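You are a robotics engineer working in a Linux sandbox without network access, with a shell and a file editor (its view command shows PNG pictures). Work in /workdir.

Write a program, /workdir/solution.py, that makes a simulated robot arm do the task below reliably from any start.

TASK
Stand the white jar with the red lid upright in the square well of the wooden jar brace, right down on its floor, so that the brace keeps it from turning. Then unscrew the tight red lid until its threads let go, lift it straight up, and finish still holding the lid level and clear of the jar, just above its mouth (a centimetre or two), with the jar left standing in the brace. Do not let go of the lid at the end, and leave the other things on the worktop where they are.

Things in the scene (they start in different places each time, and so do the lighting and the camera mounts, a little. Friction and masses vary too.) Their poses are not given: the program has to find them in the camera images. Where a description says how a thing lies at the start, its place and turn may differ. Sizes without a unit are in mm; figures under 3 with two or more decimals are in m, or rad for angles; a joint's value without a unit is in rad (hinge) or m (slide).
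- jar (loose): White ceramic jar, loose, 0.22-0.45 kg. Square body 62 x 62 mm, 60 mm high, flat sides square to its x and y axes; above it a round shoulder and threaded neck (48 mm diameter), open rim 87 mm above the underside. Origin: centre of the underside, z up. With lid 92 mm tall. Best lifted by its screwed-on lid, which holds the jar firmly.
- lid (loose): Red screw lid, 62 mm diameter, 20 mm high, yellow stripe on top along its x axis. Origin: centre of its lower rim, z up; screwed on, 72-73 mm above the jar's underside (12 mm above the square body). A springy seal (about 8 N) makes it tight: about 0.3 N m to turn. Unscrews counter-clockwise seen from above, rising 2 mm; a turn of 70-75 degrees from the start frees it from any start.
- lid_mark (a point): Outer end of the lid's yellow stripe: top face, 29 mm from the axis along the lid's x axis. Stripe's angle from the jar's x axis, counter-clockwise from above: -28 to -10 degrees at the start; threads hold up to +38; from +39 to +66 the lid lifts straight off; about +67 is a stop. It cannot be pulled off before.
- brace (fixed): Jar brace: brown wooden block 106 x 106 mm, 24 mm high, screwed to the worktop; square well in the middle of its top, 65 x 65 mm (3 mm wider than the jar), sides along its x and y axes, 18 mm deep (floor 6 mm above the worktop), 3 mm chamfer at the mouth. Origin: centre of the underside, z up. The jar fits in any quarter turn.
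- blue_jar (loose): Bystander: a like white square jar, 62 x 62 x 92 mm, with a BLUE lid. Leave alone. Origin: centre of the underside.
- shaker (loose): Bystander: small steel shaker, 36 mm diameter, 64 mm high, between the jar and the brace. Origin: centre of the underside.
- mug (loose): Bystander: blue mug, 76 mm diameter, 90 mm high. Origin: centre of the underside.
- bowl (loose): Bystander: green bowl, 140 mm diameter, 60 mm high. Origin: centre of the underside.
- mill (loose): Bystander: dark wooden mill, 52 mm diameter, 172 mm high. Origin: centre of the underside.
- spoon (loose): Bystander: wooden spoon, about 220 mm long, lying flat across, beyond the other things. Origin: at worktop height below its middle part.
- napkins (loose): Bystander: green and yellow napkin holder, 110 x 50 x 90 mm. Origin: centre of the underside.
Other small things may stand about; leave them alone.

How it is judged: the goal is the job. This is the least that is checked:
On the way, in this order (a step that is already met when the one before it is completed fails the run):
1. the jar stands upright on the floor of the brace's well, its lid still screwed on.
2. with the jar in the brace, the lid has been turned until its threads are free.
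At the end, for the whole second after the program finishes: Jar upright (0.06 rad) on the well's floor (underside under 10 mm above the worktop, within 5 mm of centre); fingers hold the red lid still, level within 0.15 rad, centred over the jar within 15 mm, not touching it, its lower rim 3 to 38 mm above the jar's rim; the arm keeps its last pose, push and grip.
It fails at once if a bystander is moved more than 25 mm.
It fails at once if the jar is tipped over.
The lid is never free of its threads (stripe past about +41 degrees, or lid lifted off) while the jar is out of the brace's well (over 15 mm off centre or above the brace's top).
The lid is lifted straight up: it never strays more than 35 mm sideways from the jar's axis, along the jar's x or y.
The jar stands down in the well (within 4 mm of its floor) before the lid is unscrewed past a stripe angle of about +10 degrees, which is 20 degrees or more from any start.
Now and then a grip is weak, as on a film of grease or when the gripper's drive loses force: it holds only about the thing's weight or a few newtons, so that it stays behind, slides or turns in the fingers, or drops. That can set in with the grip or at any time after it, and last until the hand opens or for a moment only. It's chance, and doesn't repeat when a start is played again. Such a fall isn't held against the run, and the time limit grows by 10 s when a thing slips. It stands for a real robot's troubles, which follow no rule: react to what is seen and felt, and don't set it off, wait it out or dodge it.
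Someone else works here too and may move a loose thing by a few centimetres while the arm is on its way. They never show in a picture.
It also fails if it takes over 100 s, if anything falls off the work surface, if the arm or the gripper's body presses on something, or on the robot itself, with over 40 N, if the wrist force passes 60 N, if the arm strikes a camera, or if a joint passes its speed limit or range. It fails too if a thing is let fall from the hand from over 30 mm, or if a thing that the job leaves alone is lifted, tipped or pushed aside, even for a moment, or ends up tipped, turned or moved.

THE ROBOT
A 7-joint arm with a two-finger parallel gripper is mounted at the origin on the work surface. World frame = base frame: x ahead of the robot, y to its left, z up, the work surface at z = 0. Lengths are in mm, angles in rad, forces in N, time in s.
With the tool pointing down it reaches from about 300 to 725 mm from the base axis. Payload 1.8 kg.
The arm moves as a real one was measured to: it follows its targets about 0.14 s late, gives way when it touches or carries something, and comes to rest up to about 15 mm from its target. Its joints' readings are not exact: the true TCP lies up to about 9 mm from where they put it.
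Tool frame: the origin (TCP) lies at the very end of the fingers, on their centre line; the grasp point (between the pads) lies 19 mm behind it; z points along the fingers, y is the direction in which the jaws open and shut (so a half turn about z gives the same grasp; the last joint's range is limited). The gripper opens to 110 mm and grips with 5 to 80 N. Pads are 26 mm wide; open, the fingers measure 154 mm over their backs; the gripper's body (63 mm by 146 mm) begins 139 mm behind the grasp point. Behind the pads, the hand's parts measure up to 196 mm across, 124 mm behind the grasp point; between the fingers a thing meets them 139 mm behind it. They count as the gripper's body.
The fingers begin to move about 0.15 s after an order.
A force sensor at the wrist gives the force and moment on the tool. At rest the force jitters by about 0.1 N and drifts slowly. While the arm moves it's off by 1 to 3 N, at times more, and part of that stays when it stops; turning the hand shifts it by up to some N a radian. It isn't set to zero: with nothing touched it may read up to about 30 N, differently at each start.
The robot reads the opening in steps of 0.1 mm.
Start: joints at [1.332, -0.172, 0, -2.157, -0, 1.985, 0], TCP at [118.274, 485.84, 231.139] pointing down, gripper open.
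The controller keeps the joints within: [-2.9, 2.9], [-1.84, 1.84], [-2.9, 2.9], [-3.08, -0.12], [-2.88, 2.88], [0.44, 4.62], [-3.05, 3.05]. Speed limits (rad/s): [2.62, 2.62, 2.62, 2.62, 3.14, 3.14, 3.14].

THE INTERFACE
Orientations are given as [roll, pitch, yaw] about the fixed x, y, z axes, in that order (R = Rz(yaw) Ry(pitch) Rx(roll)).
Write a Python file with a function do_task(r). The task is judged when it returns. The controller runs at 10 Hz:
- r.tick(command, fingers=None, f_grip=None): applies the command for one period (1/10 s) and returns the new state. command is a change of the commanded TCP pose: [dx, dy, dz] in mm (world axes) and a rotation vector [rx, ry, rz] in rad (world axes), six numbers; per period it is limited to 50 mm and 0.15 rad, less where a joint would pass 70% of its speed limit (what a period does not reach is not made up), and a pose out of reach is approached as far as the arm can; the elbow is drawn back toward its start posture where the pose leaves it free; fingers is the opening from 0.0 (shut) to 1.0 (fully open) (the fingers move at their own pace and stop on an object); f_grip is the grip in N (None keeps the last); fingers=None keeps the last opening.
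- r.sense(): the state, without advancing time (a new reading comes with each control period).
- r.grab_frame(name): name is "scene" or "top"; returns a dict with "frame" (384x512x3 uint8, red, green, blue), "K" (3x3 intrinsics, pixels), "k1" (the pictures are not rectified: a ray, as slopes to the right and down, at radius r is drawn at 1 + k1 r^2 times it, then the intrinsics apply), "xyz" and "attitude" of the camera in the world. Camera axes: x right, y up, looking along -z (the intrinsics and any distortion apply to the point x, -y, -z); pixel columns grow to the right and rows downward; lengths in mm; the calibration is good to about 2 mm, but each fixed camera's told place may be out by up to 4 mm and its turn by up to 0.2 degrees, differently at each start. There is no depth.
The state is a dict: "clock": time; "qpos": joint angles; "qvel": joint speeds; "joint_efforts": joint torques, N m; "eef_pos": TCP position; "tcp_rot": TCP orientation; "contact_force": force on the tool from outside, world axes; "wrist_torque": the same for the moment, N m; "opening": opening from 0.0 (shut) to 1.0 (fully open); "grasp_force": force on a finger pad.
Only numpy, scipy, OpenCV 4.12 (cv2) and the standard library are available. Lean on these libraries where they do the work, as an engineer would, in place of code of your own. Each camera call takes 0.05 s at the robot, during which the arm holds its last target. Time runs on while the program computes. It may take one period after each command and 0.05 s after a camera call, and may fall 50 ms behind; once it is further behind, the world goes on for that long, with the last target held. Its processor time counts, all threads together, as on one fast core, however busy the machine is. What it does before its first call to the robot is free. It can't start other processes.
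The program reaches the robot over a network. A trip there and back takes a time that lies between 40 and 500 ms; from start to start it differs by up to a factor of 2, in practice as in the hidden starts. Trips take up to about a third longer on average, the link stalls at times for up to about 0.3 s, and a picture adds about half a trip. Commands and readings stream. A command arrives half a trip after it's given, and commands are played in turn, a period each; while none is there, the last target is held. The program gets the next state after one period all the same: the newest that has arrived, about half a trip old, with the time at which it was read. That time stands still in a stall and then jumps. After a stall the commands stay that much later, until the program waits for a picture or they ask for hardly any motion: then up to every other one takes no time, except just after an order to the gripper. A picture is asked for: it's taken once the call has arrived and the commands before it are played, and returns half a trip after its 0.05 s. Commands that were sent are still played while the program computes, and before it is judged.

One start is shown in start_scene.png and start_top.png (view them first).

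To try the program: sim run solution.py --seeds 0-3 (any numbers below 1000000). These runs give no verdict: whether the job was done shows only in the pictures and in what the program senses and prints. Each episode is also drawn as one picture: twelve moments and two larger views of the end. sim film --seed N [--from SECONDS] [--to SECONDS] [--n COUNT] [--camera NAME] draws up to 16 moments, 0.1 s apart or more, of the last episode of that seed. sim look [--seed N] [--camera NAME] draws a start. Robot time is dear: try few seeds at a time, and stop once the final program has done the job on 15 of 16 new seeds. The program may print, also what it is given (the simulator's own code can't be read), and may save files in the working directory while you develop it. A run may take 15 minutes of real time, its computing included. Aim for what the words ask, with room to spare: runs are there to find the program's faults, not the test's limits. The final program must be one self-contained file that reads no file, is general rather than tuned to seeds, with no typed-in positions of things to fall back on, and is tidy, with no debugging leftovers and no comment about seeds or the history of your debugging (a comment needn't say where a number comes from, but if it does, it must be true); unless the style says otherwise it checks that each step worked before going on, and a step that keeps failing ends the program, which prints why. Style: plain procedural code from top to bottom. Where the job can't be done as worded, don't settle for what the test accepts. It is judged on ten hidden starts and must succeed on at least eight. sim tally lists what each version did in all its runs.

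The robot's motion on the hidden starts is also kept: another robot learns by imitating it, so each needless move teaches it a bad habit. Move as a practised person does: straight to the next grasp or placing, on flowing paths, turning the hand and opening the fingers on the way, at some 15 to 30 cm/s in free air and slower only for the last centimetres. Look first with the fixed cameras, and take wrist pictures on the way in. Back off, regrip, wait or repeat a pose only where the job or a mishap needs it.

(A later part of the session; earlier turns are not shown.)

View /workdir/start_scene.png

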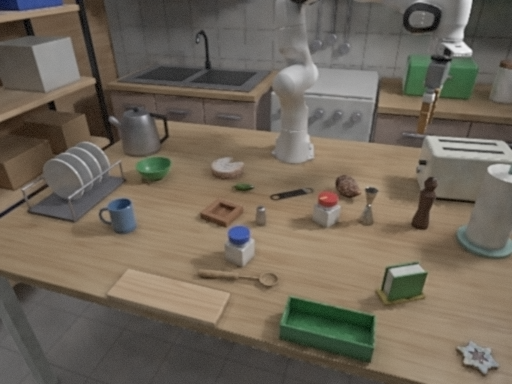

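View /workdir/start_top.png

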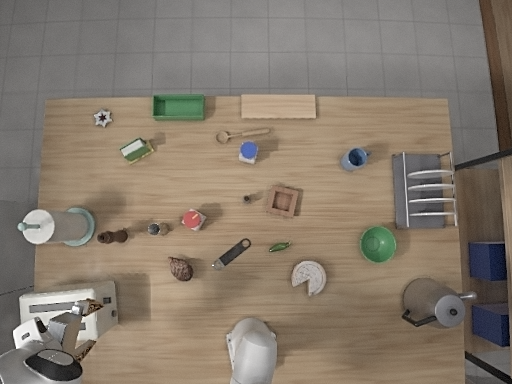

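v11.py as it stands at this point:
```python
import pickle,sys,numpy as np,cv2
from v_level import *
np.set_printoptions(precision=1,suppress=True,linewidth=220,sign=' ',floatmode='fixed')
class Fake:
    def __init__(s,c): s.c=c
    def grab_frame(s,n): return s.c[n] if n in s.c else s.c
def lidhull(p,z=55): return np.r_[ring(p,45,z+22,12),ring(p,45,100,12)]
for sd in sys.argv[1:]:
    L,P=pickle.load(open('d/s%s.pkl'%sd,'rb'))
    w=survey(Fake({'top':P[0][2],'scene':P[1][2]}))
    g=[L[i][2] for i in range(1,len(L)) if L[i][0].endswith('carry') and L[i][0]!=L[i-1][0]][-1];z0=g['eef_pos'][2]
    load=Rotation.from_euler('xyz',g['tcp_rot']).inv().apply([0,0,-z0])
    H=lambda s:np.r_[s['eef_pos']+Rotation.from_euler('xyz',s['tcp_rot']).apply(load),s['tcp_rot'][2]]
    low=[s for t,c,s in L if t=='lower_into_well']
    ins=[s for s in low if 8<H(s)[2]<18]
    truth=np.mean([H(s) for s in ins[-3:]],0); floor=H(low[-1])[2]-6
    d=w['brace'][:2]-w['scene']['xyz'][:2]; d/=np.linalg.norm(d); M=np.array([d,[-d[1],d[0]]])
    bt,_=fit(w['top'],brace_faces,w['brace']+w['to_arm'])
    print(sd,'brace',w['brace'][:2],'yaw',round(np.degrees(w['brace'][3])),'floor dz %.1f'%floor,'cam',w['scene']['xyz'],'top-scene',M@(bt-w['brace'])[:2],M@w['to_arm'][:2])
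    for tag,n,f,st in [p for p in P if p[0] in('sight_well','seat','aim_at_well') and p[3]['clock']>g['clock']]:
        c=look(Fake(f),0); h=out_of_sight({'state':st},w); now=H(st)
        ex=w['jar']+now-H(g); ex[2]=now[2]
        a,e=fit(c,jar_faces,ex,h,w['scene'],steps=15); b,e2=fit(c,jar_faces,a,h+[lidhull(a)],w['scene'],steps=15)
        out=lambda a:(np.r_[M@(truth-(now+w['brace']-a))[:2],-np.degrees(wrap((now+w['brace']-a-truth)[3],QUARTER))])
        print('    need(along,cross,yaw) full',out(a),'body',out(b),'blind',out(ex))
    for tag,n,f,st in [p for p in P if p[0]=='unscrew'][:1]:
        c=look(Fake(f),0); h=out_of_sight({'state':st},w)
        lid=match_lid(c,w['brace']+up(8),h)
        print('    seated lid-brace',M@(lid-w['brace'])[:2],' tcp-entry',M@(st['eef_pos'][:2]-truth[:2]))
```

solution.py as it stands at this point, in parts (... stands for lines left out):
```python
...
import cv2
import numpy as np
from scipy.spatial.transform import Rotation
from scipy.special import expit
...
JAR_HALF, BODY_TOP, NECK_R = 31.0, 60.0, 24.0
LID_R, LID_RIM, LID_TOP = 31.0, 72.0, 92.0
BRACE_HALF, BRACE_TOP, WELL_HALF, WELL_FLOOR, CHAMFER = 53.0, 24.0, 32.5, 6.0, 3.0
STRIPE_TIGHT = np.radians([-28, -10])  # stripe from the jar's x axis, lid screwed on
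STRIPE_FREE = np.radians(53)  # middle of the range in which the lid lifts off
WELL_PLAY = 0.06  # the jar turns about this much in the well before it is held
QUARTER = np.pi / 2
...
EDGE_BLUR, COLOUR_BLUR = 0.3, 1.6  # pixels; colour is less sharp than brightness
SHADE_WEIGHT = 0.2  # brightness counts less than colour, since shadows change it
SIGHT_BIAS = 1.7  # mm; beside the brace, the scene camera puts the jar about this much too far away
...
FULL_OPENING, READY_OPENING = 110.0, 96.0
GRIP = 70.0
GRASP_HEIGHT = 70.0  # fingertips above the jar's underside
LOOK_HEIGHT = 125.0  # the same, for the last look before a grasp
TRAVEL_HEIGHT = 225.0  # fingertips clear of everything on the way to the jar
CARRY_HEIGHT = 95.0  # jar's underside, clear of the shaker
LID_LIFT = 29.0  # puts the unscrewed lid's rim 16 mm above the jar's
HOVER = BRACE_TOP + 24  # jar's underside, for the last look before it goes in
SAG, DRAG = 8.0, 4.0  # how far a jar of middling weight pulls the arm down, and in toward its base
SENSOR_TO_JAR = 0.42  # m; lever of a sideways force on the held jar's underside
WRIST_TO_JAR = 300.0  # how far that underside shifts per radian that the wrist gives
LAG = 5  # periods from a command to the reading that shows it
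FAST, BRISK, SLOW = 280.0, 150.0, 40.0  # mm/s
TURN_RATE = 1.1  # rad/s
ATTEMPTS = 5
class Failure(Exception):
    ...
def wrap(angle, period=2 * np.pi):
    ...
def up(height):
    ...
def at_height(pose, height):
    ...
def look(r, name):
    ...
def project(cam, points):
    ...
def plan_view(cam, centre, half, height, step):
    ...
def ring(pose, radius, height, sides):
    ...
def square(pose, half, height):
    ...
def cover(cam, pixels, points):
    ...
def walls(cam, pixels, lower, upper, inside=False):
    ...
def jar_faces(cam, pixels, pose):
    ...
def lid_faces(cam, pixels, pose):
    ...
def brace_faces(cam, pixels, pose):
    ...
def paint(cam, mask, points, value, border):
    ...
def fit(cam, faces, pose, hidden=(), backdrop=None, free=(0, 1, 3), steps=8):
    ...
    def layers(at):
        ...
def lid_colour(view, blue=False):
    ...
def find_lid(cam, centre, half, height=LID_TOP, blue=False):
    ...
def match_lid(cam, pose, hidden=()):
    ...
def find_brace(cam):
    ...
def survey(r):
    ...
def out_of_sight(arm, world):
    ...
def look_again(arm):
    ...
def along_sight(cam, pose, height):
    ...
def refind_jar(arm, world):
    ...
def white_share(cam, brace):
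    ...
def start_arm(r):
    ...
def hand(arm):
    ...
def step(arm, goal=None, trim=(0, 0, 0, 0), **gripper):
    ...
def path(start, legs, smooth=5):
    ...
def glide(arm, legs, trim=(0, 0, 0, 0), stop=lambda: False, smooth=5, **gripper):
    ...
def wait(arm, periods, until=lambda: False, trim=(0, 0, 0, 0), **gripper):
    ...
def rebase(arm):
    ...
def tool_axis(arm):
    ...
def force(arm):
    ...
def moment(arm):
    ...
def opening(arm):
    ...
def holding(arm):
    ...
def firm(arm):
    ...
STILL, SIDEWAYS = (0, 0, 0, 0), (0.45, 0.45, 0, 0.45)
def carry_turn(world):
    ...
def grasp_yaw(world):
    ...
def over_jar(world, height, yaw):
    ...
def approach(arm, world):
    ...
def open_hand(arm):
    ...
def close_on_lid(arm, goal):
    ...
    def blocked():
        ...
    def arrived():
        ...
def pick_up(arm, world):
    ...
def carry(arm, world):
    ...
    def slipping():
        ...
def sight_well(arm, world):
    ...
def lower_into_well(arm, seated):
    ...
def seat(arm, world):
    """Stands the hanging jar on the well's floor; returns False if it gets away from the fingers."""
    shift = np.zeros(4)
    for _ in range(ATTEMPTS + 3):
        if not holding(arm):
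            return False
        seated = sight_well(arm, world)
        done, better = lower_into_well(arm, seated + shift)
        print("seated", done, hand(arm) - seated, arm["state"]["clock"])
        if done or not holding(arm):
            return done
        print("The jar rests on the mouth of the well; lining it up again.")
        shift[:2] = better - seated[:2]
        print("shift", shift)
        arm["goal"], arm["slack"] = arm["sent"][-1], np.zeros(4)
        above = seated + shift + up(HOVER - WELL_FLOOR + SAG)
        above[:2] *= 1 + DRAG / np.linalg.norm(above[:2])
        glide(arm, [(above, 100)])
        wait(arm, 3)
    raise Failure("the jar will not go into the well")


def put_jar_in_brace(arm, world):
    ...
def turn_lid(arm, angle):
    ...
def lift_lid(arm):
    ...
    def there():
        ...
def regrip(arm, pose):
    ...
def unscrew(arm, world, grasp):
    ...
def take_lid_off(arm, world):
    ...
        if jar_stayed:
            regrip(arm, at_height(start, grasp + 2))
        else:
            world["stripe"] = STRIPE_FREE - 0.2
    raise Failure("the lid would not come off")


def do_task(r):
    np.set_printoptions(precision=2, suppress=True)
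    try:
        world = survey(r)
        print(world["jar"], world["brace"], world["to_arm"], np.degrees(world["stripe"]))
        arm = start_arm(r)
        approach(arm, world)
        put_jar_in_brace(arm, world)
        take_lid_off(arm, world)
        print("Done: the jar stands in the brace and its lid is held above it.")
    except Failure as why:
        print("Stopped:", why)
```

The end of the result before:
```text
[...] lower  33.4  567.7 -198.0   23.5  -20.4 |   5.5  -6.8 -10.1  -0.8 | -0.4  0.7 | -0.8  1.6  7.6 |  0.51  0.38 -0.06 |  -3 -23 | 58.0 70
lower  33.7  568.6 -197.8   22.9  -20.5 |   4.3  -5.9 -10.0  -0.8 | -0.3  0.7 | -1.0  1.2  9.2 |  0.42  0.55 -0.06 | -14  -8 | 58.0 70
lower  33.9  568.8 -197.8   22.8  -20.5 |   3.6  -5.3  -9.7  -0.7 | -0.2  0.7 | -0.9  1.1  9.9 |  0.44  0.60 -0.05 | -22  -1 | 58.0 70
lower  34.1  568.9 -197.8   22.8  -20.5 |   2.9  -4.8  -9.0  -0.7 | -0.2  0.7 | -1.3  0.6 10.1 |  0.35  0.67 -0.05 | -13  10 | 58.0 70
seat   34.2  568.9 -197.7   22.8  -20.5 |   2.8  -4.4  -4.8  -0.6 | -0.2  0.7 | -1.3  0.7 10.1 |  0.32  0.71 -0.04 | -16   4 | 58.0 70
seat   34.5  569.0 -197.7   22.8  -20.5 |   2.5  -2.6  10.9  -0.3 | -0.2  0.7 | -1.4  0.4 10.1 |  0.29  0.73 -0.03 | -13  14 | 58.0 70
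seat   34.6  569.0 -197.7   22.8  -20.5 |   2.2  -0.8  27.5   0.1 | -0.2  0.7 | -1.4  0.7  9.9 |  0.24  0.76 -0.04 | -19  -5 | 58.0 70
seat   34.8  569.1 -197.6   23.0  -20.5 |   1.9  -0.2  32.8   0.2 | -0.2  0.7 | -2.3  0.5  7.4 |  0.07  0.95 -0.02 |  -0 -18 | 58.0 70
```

```bash
cd /workdir && cat > v13.py <<'P'
exec(open('v11.py').read().split('for sd in')[0])
D=lambda a:round(float(np.degrees(wrap(a,QUARTER))),1)
for sd in sys.argv[1:]:
    L,P=pickle.load(open('d/s%s.pkl'%sd,'rb'))
    w=survey(Fake({'top':P[0][2],'scene':P[1][2]}))
    g=[L[i][2] for i in range(1,len(L)) if L[i][0].endswith('carry') and L[i][0]!=L[i-1][0]][-1];z0=g['eef_pos'][2]
    load=Rotation.from_euler('xyz',g['tcp_rot']).inv().apply([0,0,-z0])
    H=lambda s:np.r_[s['eef_pos']+Rotation.from_euler('xyz',s['tcp_rot']).apply(load),s['tcp_rot'][2]]
    low=[s for t,c,s in L if t=='lower_into_well']
    ins=[s for s in low if 8<H(s)[2]<18]
    bt,e1=fit(w['top'],brace_faces,w['brace']+w['to_arm'],steps=20); jt,e2=fit(w['top'],jar_faces,w['jar']+w['to_arm'],steps=20)
    bs,e3=fit(w['scene'],brace_faces,w['brace'],w['hidden'],steps=20); js,e4=fit(w['scene'],jar_faces,w['jar'],w['hidden'],steps=20)
    o=[]
    for tag,n,f,st in [p for p in P if p[0] in('sight_well','seat','aim_at_well') and p[3]['clock']>g['clock']][:4]:
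        c=look(Fake(f),0); h=out_of_sight({'state':st},w); now=H(st)
        ex=w['jar']+now-H(g); ex[2]=now[2]
        a,e=fit(c,jar_faces,ex,h,w['scene'],steps=15); b,e2=fit(c,jar_faces,a,h+[lidhull(a)],w['scene'],steps=15)
        o.append((D(a[3]-ex[3]),D(b[3]-ex[3])))
    ent=D(np.mean([H(s)[3] for s in ins[-3:]])-H(g)[3]+w['jar'][3]-w['brace'][3]) if ins else None
    d=w['brace'][:2]-w['scene']['xyz'][:2]
    print(sd.rjust(2),'view',D(w['brace'][3]-np.arctan2(d[1],d[0])),'brace top-scene',D(bt[3]-bs[3]),'jar top,scene',D(jt[3]-w['jar'][3]),D(js[3]-w['jar'][3]),'hover',o,'implied by entry',None if ent is None else -ent)
P
python3 v13.py 1 2 3 4 5 6 7 8 9 10 11 12 13 15 16; cat pv.py
```

```text
 1 view -13.9 brace top-scene -0.2 jar top,scene 0.9 -0.1 hover [(4.2, 3.2)] implied by entry 2.4
 2 view 43.9 brace top-scene -3.3 jar top,scene 3.1 -1.7 hover [(-2.6, -2.4)] implied by entry -1.7
 3 view -31.5 brace top-scene -0.0 jar top,scene 1.3 -0.9 hover [(-0.3, -0.7)] implied by entry -0.3
 4 view -42.7 brace top-scene 0.0 jar top,scene 0.2 -0.3 hover [(-0.9, -1.1), (-0.3, -0.8), (-0.1, -1.0), (0.2, -0.8)] implied by entry None
 5 view -25.4 brace top-scene 1.1 jar top,scene -0.0 0.3 hover [(-0.1, -0.6), (-0.5, -0.9), (-0.9, -1.4), (-0.4, -0.8)] implied by entry None
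 6 view -33.7 brace top-scene -0.4 jar top,scene 2.6 -1.2 hover [(0.7, -0.1)] implied by entry -0.3
 7 view 8.8 brace top-scene -0.4 jar top,scene 0.8 0.1 hover [(1.5, 0.0)] implied by entry -0.5
 8 view -36.5 brace top-scene 0.2 jar top,scene -2.3 1.3 hover [(-3.4, -4.3), (-2.5, -2.8), (-2.2, -2.6), (-2.3, -2.7)] implied by entry None
 9 view 17.1 brace top-scene -0.4 jar top,scene 0.5 -0.2 hover [(0.3, 0.4), (-0.6, 0.6)] implied by entry 0.7
10 view -4.8 brace top-scene 0.7 jar top,scene 1.4 -0.6 hover [(-2.0, -1.1)] implied by entry -0.5
11 view 41.3 brace top-scene 0.3 jar top,scene -0.7 -0.6 hover [(-2.8, -2.5)] implied by entry -2.0
12 view -29.7 brace top-scene 1.3 jar top,scene 3.0 -1.5 hover [(3.1, 2.8), (5.3, 5.1)] implied by entry 4.4
13 view -36.6 brace top-scene 0.3 jar top,scene 0.7 -0.2 hover [(-3.5, -3.4)] implied by entry -4.7
15 view -39.9 brace top-scene 0.7 jar top,scene 2.4 -0.1 hover [(-2.4, -2.5), (-2.3, -2.4)] implied by entry -2.4
16 view 12.0 brace top-scene -1.2 jar top,scene 0.4 -0.3 hover [(0.0, 0.3)] implied by entry 0.4
import pickle,sys,numpy as np,cv2
from solution import *
class Fake:
    def __init__(s,c): s.c=c
    def grab_frame(s,n): return s.c
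rows=[]
for sd in sys.argv[1:]:
    L,P=pickle.load(open('d/s%s.pkl'%sd,'rb'));row=[]
    for tag,n,f,st in P[2:][-8:]:
        c=look(Fake(f),0);p=st['eef_pos'];u,v=project(c,p)[0].astype(int)
        im=cv2.resize(c['frame'][v-35:v+45,u-28:u+28,::-1],None,fx=4,fy=4,interpolation=cv2.INTER_CUBIC)
        cv2.putText(im,'%s %s %.0f'%(sd,tag[:9],st['clock']),(3,14),0,.5,(255,255,255));row.append(im)
    rows.append(np.hstack(row))
W=max(r.shape[1] for r in rows)
cv2.imwrite('pics/a.png',np.vstack([np.pad(r,((0,0),(0,W-r.shape[1]),(0,0))) for r in rows]))
```

```bash
cd /workdir && cp solution.py v_tap.py && python3 - <<'P'
t=open('v_level.py').read()
t=t[:t.index('def do_task')]
t=t.replace('''        seated = sight_well(arm, world)
''','''        seated = sight_well(arm, world); world.setdefault("aims",[]).append(seated)
''')
t+='''
def probe(arm, world):
    a=world["brace"][3]; U=np.array([[np.cos(a),np.sin(a)],[-np.sin(a),np.cos(a)]])
    aim=world["aims"][-1]; floor=hand(arm)[2]
    print("aims",[np.r_[U@(x-aim)[:2],np.degrees((x-aim)[3])] for x in world["aims"]],"floor",floor-aim[2],"brace yaw",np.degrees(a))
    arm["goal"],arm["slack"]=arm["sent"][-1],np.zeros(4)
    for _ in range(40):
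        step(arm,arm["goal"]+up(2.0))
        if hand(arm)[2]>floor+0.8: break
    wait(arm,6)
    arm["goal"],arm["slack"]=arm["sent"][-1],np.zeros(4)
    home=arm["goal"].copy()
    def rel(): 
        d=hand(arm)-aim; return np.r_[U@d[:2],d[2],np.degrees(d[3])]
    f0=world["f0"]; m0=world["m0"]
    for name,d in (("+u",[*U[0],0,0]),("-u",[*-U[0],0,0]),("mid",None),("+v",[*U[1],0,0]),("-v",[*-U[1],0,0]),("mid",None),("+y",[0,0,0,.007]),("-y",[0,0,0,-.007])):
        if d is None:
            glide(arm,[(turnpt/2+arm["goal"]/2,30)]); wait(arm,4); continue
        turnpt=arm["goal"].copy(); d=np.array(d); print(name)
        for i in range(45):
            step(arm,arm["goal"]+0.8*d)
            f=U@(force(arm)-f0)[:2]; m=moment(arm)-m0; g=U@np.array([-m[1],m[0]])/0.42
            if i%2: print("   ",rel(),g,"%.2f"%m[2])
            if i>8 and ((U@d[:2])@g<-1.5 or m[2]*np.sign(d[3])<-0.1): break
_low=lower_into_well
def do_task(r):
    np.set_printoptions(precision=1, suppress=True, floatmode="fixed", sign=" ")
    global lower_into_well
    world = survey(r)
    def low(arm,s):
        world["f0"],world["m0"]=force(arm),moment(arm); return _low(arm,s)
    lower_into_well=low
    arm = start_arm(r)
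    approach(arm, world)
    put_jar_in_brace(arm, world)
    probe(arm,world)
'''
open('probe.py','w').write(t)
P
sim run probe.py --seeds 4,8 > d/probe.txt; grep -v "drawn\|refind" d/probe.txt
```

```text
seed 4: stopped at 49.01 s: the program stopped with an error, or used up its computing time (49.01 s, 0.64 s of it while the program computed)
  peaks (forces smoothed over 0.04 s; joint_speed as a share of its limit): {'wrist_N': 8.72, 'joint_speed': 0.21}
  printed:
    Traceback (most recent call last):
      File "/workdir/probe.py", line 803, in do_task
        put_jar_in_brace(arm, world)
        ~~~~~~~~~~~~~~~~^^^^^^^^^^^^
      File "/workdir/probe.py", line 653, in put_jar_in_brace
        elif world["jar"][2] == WELL_FLOOR or (carry(arm, world) and seat(arm, world)):
                                                                     ~~~~^^^^^^^^^^^^
      File "/workdir/probe.py", line 645, in seat
        raise Failure("the jar will not go into the well")
    program.Failure: the jar will not go into the well
    grip [ 2.7  2.6  2.2 -0.0] 57.39113122171946 69.85744505817252
    hover [-1.6  1.6  0.0 -0.0] 0.16150869073255456 [-0.6 -0.0  0.0 -0.0] 0.10748807253386228 off [ 8.3  1.1] 0.022909464501677412
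    seated False [-0.1  1.0] [-1.6  2.0 16.2 -0.0] 15.9667
    The jar sticks in the mouth of the well; lining it up again.
    hover [-2.5  0.9  0.0 -0.0] 0.16781804325247635 [-0.8 -0.2  0.0 -0.0] 0.11462881103189126 off [ 5.6 -0.4] -0.016961532015818293
    seated False [-0.7  0.7] [-2.5  4.6 16.0 -0.0] 23.7083
    The jar sticks in the mouth of the well; lining it up again.
    hover [-2.2  1.0  0.0 -0.0] 0.1636751334883488 [-1.1 -0.0  0.0 -0.0] 0.11466414534778448 off [ 5.8 -4.3] -0.016064522809501547
    seated False [-0.9 -0.5] [-4.2  3.6 14.2 -0.0] 31.7083
    The jar sticks in the mouth of the well; lining it up again.
    hover [-2.0  0.9  0.0 -0.0] 0.16760452754971686 [-1.0  0.1  0.0 -0.0] 0.11175443017313515 off [ 7.3 -4.1] -0.007381525675346001
    seated False [-0.7 -0.7] [-5.2 -1.7 13.0 -0.0] 39.6667
    The jar sticks in the mouth of the well; lining it up again.
    hover [-2.1  0.4  0.0 -0.0] 0.17121509545894814 [-0.8  0.4  0.0 -0.0] 0.12069380201477306 off [10.2 -0.1] -0.00833661912192607
    seated False [ 0.3  1.0] [-2.4 -0.3 16.0 -0.0] 47.5667
    The jar sticks in the mouth of the well; lining it up again.
seed 8: stopped at 50.16 s: the program stopped with an error, or used up its computing time (50.16 s, 0.68 s of it while the program computed)
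  peaks (forces smoothed over 0.04 s; joint_speed as a share of its limit): {'wrist_N': 7.11, 'joint_speed': 0.17}
  printed:
    Traceback (most recent call last):
      File "/workdir/probe.py", line 803, in do_task
        put_jar_in_brace(arm, world)
        ~~~~~~~~~~~~~~~~^^^^^^^^^^^^
      File "/workdir/probe.py", line 653, in put_jar_in_brace
        elif world["jar"][2] == WELL_FLOOR or (carry(arm, world) and seat(arm, world)):
                                                                     ~~~~^^^^^^^^^^^^
      File "/workdir/probe.py", line 645, in seat
        raise Failure("the jar will not go into the well")
    program.Failure: the jar will not go into the well
    grip [ 1.7  2.9  2.1 -0.0] 57.96850678733031 69.9997191355942
    hover [-2.1  0.8  0.0 -0.1] 0.14383533988980376 [-0.0  0.3  0.0 -0.0] 0.12935264624816073 off [ 7.0  2.0] 0.05649002290942384
    seated False [-0.7  0.7] [ 0.4  4.8 17.3 -0.0] 16.3417
    The jar sticks in the mouth of the well; lining it up again.
    hover [-1.8  1.2  0.0 -0.1] 0.14983946722681576 [ 0.3  0.4  0.0 -0.0] 0.12876716041116465 off [ 2.9 -5.6] -0.022892630693763127
    seated False [ 1.0  0.2] [ 1.9  0.1 16.6 -0.0] 24.4667
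    The jar sticks in the mouth of the well; lining it up again.
    hover [-2.5  1.0  0.0 -0.1] 0.1499563721596781 [-0.3  0.4  0.0 -0.0] 0.12482647055952546 off [ 2.4 -3.5] -0.002079588217955397
    seated False [-0.8 -0.6] [-0.7 -1.7 14.4 -0.0] 32.5417
    The jar sticks in the mouth of the well; lining it up again.
    hover [-2.7  1.0  0.0 -0.1] 0.15035359542617943 [-0.3  0.4  0.0 -0.0] 0.12965915974203954 off [ 3.6 -1.6] 0.002841156333870387
    seated False [-0.8 -0.6] [-3.9 -2.3  8.4 -0.0] 40.6917
    The jar sticks in the mouth of the well; lining it up again.
    hover [-2.7  1.6  0.0 -0.1] 0.1499964165438104 [-0.3  0.4  0.0 -0.0] 0.12281732330240219 off [ 5.6 -0.6] -0.027762052663248937
    seated False [ 0.7  0.7] [ 2.0  0.0 15.6 -0.0] 48.675
    The jar sticks in the mouth of the well; lining it up again.
2 run
```

```bash
cd /workdir && sim run probe.py --seeds 10 > d/probe.txt; grep -v "drawn\|refind" d/probe.txt; sim film --seed 8 --from 36 --to 41 --n 6 --camera scene; sim film --help
```

```text
seed 10: ran (46.15 s, 0.33 s of it while the program computed)
  peaks (forces smoothed over 0.04 s; joint_speed as a share of its limit): {'wrist_N': 6.08, 'joint_speed': 0.22}
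  printed:
    grip [ 1.9 -0.1 -1.9  0.0] 58.31493212669684 70.00005369386713
    hover [ 0.2  1.3  0.0 -0.0] 0.14336465677448684 [-0.2 -0.6  0.0  0.0] 0.11088910780672617 off [ 3.0 -0.7] 0.014542740497455853
    seated True [-0.0 -0.1] [ 0.0  1.9  0.7 -0.0] 15.2
    aims [array([ 0.0,  0.0,  0.0])] floor 0.6850469953077578 brace yaw 20.140722888123765
    +u
        [ 1.8  2.2 14.6 -0.3] [-0.9 -0.1] -0.03
        [ 1.8  2.2 14.6 -0.3] [-0.9 -0.1] -0.02
        [ 1.8  2.2 14.6 -0.3] [-1.0 -0.2] -0.03
        [ 1.9  2.3 14.8 -0.3] [-1.1 -0.3] -0.03
        [ 2.1  2.3 15.3 -0.3] [-1.3 -0.4] -0.04
        [ 2.3  2.3 15.8 -0.3] [-1.4 -0.5] -0.04
    -u
        [ 2.6  2.3 16.9 -0.4] [-1.7 -0.8] -0.07
        [ 2.8  2.3 17.6 -0.4] [-1.9 -0.9] -0.07
        [ 2.9  2.3 18.2 -0.4] [-2.0 -0.8] -0.07
        [ 2.8  2.3 18.2 -0.4] [-1.7 -0.5] -0.05
        [ 2.7  2.2 18.1 -0.4] [-1.6 -0.3] -0.04
        [ 2.6  2.2 18.1 -0.5] [-1.5 -0.1] -0.04
        [ 2.5  2.1 18.1 -0.5] [-1.3  0.2] -0.04
        [ 2.4  2.0 18.1 -0.5] [-1.2  0.4] -0.02
        [ 2.4  1.9 18.1 -0.5] [-1.1  0.5] -0.02
        [ 2.0  1.3 18.1 -0.6] [-0.8  0.3] -0.02
        [ 1.6  0.7 18.1 -0.6] [-0.5  0.1] -0.02
        [ 1.4  0.3 18.1 -0.7] [-0.2  0.3] -0.01
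        [ 1.3  0.2 18.1 -0.7] [-0.0  0.5] -0.02
        [ 1.0  0.1 18.2 -0.7] [ 0.1  0.6] -0.00
        [-0.3 -0.4 18.6 -0.8] [ 0.0 -0.1] -0.01
        [-2.2 -0.9 18.6 -1.0] [ 0.0 -0.1] -0.01
        [-4.1 -0.8 18.7 -1.1] [ 0.0 -0.1] -0.00
        [-5.7 -0.5 18.7 -1.1] [ 0.0 -0.1] -0.01
        [-8.0 -0.1 18.7 -1.2] [ 0.0 -0.1] -0.01
        [-9.5  0.1 18.7 -1.3] [ 0.0 -0.1] -0.00
        [-11.3   0.2  18.7  -1.4] [ 0.0 -0.1] -0.01
        [-12.8   0.3  18.7  -1.5] [ 0.0 -0.1] -0.00
    +v
        [-9.3  4.9 22.1 -1.0] [-0.2 -0.1] -0.01
        [-9.3  4.9 22.1 -1.0] [-0.1 -0.1] -0.00
        [-9.2  5.0 22.1 -1.0] [-0.1 -0.1] -0.01
        [-8.7  5.7 22.1 -0.9] [-0.1 -0.1] -0.01
        [-8.1  6.7 22.1 -0.8] [-0.1 -0.1] -0.01
        [-7.4  7.8 22.1 -0.7] [-0.1 -0.1] -0.01
        [-7.0  8.6 22.1 -0.6] [-0.1 -0.1] -0.00
        [-6.2  9.7 22.1 -0.5] [-0.2 -0.1] -0.00
        [-5.8 10.5 22.1 -0.4] [-0.1 -0.1] 0.01
        [-5.4 11.0 22.1 -0.4] [-0.1 -0.1] -0.00
        [-4.7 12.2 22.1 -0.3] [-0.1 -0.1] -0.00
        [-4.1 13.2 22.1 -0.3] [-0.2 -0.1] 0.00
        [-3.5 14.2 22.1 -0.3] [-0.1 -0.1] -0.00
        [-3.2 15.4 21.9 -0.3] [-0.1 -0.1] 0.00
        [-3.2 16.9 21.3 -0.3] [-0.1 -0.1] 0.01
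        [-3.0 18.5 20.8 -0.3] [-0.1 -0.1] -0.00
        [-2.9 20.2 20.3 -0.3] [-0.1 -0.1] 0.00
        [-2.7 21.5 19.9 -0.3] [-0.1 -0.2] -0.01
        [-2.6 23.0 19.4 -0.3] [-0.1 -0.2] -0.01
        [-2.5 24.7 18.9 -0.3] [-0.1 -0.1] -0.00
        [-2.3 26.4 18.4 -0.3] [-0.1 -0.2] -0.00
        [-2.3 27.9 18.5 -0.3] [-0.1 -0.1] 0.00
    -v
        [-2.7 30.4 18.6 -0.3] [-0.1 -0.2] -0.01
        [-2.8 32.3 18.6 -0.3] [-0.1 -0.2] 0.01
        [-2.8 33.6 18.6 -0.3] [-0.1 -0.1] -0.00
        [-2.7 33.7 18.7 -0.3] [-0.1 -0.2] 0.00
        [-2.6 33.7 18.7 -0.3] [-0.1 -0.1] -0.00
        [-2.6 33.5 18.7 -0.3] [-0.1 -0.1] 0.00
        [-2.8 32.9 18.7 -0.4] [-0.1 -0.2] -0.01
        [-3.6 31.2 18.8 -0.5] [-0.1 -0.2] -0.01
        [-4.1 30.2 18.8 -0.6] [-0.1 -0.2] -0.00
        [-4.5 29.4 18.8 -0.7] [-0.1 -0.2] -0.00
        [-5.1 28.0 18.8 -0.9] [-0.1 -0.2] -0.02
        [-5.6 27.0 18.8 -1.0] [-0.1 -0.1] -0.01
        [-6.1 25.9 18.9 -1.1] [-0.1 -0.1] -0.01
        [-6.6 24.9 18.9 -1.2] [-0.1 -0.1] -0.01
        [-7.0 24.0 18.9 -1.3] [-0.1 -0.1] -0.01
        [-7.3 22.9 19.1 -1.3] [-0.1 -0.1] -0.02
        [-7.3 21.6 19.6 -1.4] [-0.1 -0.1] -0.01
        [-7.2 20.0 20.2 -1.6] [-0.1 -0.1] -0.01
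        [-7.3 18.8 20.6 -1.7] [-0.1 -0.1] -0.02
        [-7.4 17.1 21.2 -1.7] [-0.1 -0.1] -0.03
        [-7.5 15.6 21.7 -1.7] [-0.1 -0.1] -0.01
        [-7.6 14.0 22.2 -1.7] [-0.1 -0.1] -0.02
    +y
        [-3.0 17.1 23.4 -0.9] [-0.2 -0.1] -0.01
        [-3.0 17.1 23.4 -0.9] [-0.2 -0.1] -0.01
        [-3.0 17.1 23.4 -0.9] [-0.2 -0.1] -0.01
        [-3.0 17.2 23.4 -0.9] [-0.2 -0.1] -0.00
        [-2.8 17.4 23.4 -0.5] [-0.2 -0.1] -0.01
        [-2.8 17.5 23.4  0.1] [-0.2 -0.1] 0.00
        [-2.8 17.5 23.4  0.6] [-0.2 -0.1] 0.00
        [-2.7 17.5 23.4  1.4] [-0.2 -0.1] 0.01
        [-2.7 17.6 23.4  2.0] [-0.2 -0.1] -0.00
        [-2.7 17.6 23.4  2.5] [-0.2 -0.1] -0.00
        [-2.6 17.7 23.4  3.2] [-0.2 -0.1] 0.01
        [-2.6 17.7 23.4  3.9] [-0.2 -0.1] 0.01
        [-2.6 17.7 23.4  4.5] [-0.2 -0.1] 0.01
        [-2.5 17.8 23.4  5.1] [-0.2 -0.1] 0.01
        [-2.5 17.8 23.4  5.8] [-0.2 -0.1] 0.02
        [-2.5 17.8 23.4  6.5] [-0.2 -0.1] 0.02
        [-2.5 17.9 23.4  7.1] [-0.2 -0.1] 0.03
        [-2.4 17.9 23.4  7.7] [-0.2 -0.1] 0.03
        [-2.4 17.9 23.4  8.4] [-0.2 -0.1] 0.03
        [-2.4 17.9 23.4  9.0] [-0.2 -0.2] 0.03
        [-2.4 18.0 23.4  9.7] [-0.2 -0.1] 0.04
        [-2.4 18.0 23.4 10.3] [-0.2 -0.2] 0.04
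    -y
        [-2.3 18.0 23.4 11.3] [-0.2 -0.1] 0.06
        [-2.3 18.0 23.4 11.8] [-0.2 -0.2] 0.04
        [-2.3 18.0 23.4 12.2] [-0.2 -0.2] 0.05
        [-2.3 18.0 23.4 12.2] [-0.2 -0.2] 0.05
        [-2.3 18.0 23.4 12.2] [-0.2 -0.2] 0.05
        [-2.3 18.0 23.4 12.1] [-0.2 -0.1] 0.05
        [-2.3 18.0 23.4 11.7] [-0.2 -0.1] 0.04
        [-2.3 18.0 23.4 11.0] [-0.2 -0.2] 0.04
        [-2.3 18.0 23.4 10.5] [-0.2 -0.2] 0.03
        [-2.3 18.0 23.4  9.7] [-0.2 -0.1] 0.04
        [-2.3 18.0 23.4  9.1] [-0.2 -0.1] 0.04
        [-2.3 18.0 23.4  8.5] [-0.2 -0.1] 0.03
        [-2.4 18.0 23.4  7.8] [-0.2 -0.1] 0.03
        [-2.4 18.0 23.3  7.2] [-0.2 -0.1] 0.02
        [-2.4 18.0 23.4  6.6] [-0.2 -0.1] 0.03
        [-2.5 17.8 23.4  5.9] [-0.2 -0.1] 0.02
        [-2.6 17.7 23.4  5.3] [-0.2 -0.1] 0.02
        [-2.6 17.7 23.4  4.6] [-0.2 -0.1] 0.02
        [-2.7 17.6 23.4  4.0] [-0.2 -0.1] 0.02
        [-2.7 17.5 23.4  3.3] [-0.2 -0.1] 0.01
        [-2.8 17.4 23.4  2.7] [-0.2 -0.1] 0.01
        [-2.8 17.4 23.4  2.0] [-0.2 -0.1] 0.01
1 run
picture: /workdir/pics/part_1_8.png
usage: sim film [-h] [--seed SEED] [--from START] [--to STOP] [--n N]
                [--camera CAMERA]

options:
  -h, --help       show this help message and exit
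  --seed SEED
  --from START
  --to STOP
  --n N
  --camera CAMERA
```

View /workdir/pics/part_1_8.png

```bash
cd /workdir && sim film --seed 8 --from 38 --to 40 --n 2; python3 pv.py 4 8 5
```

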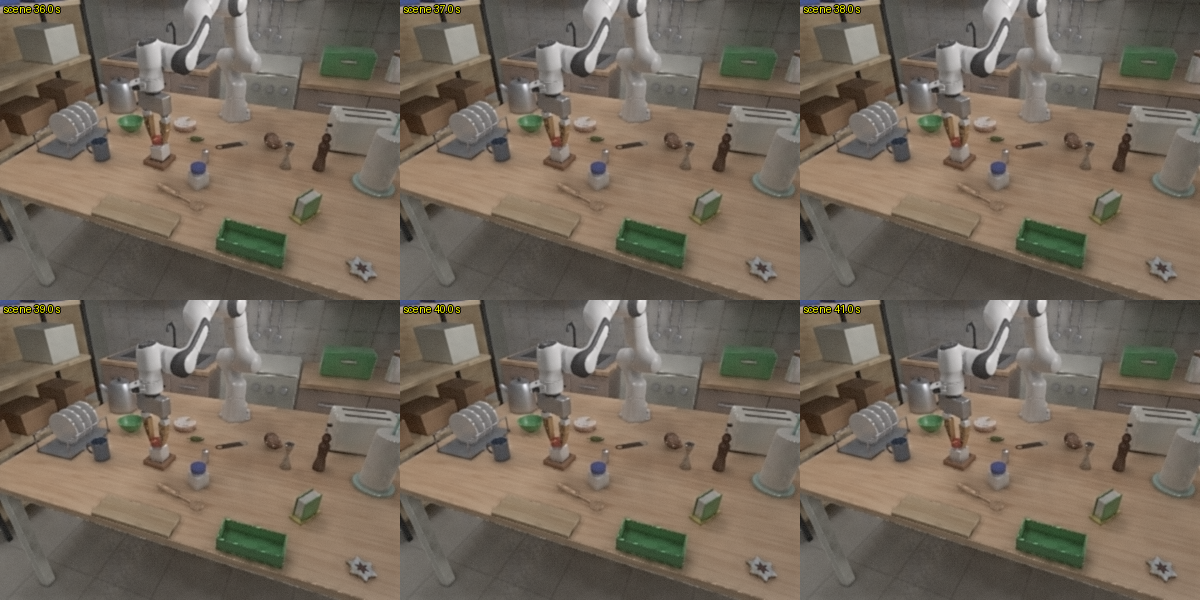

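```text
picture: /workdir/pics/part_2_8.png
```

View /workdir/pics/part_2_8.png

View /workdir/pics/a.png

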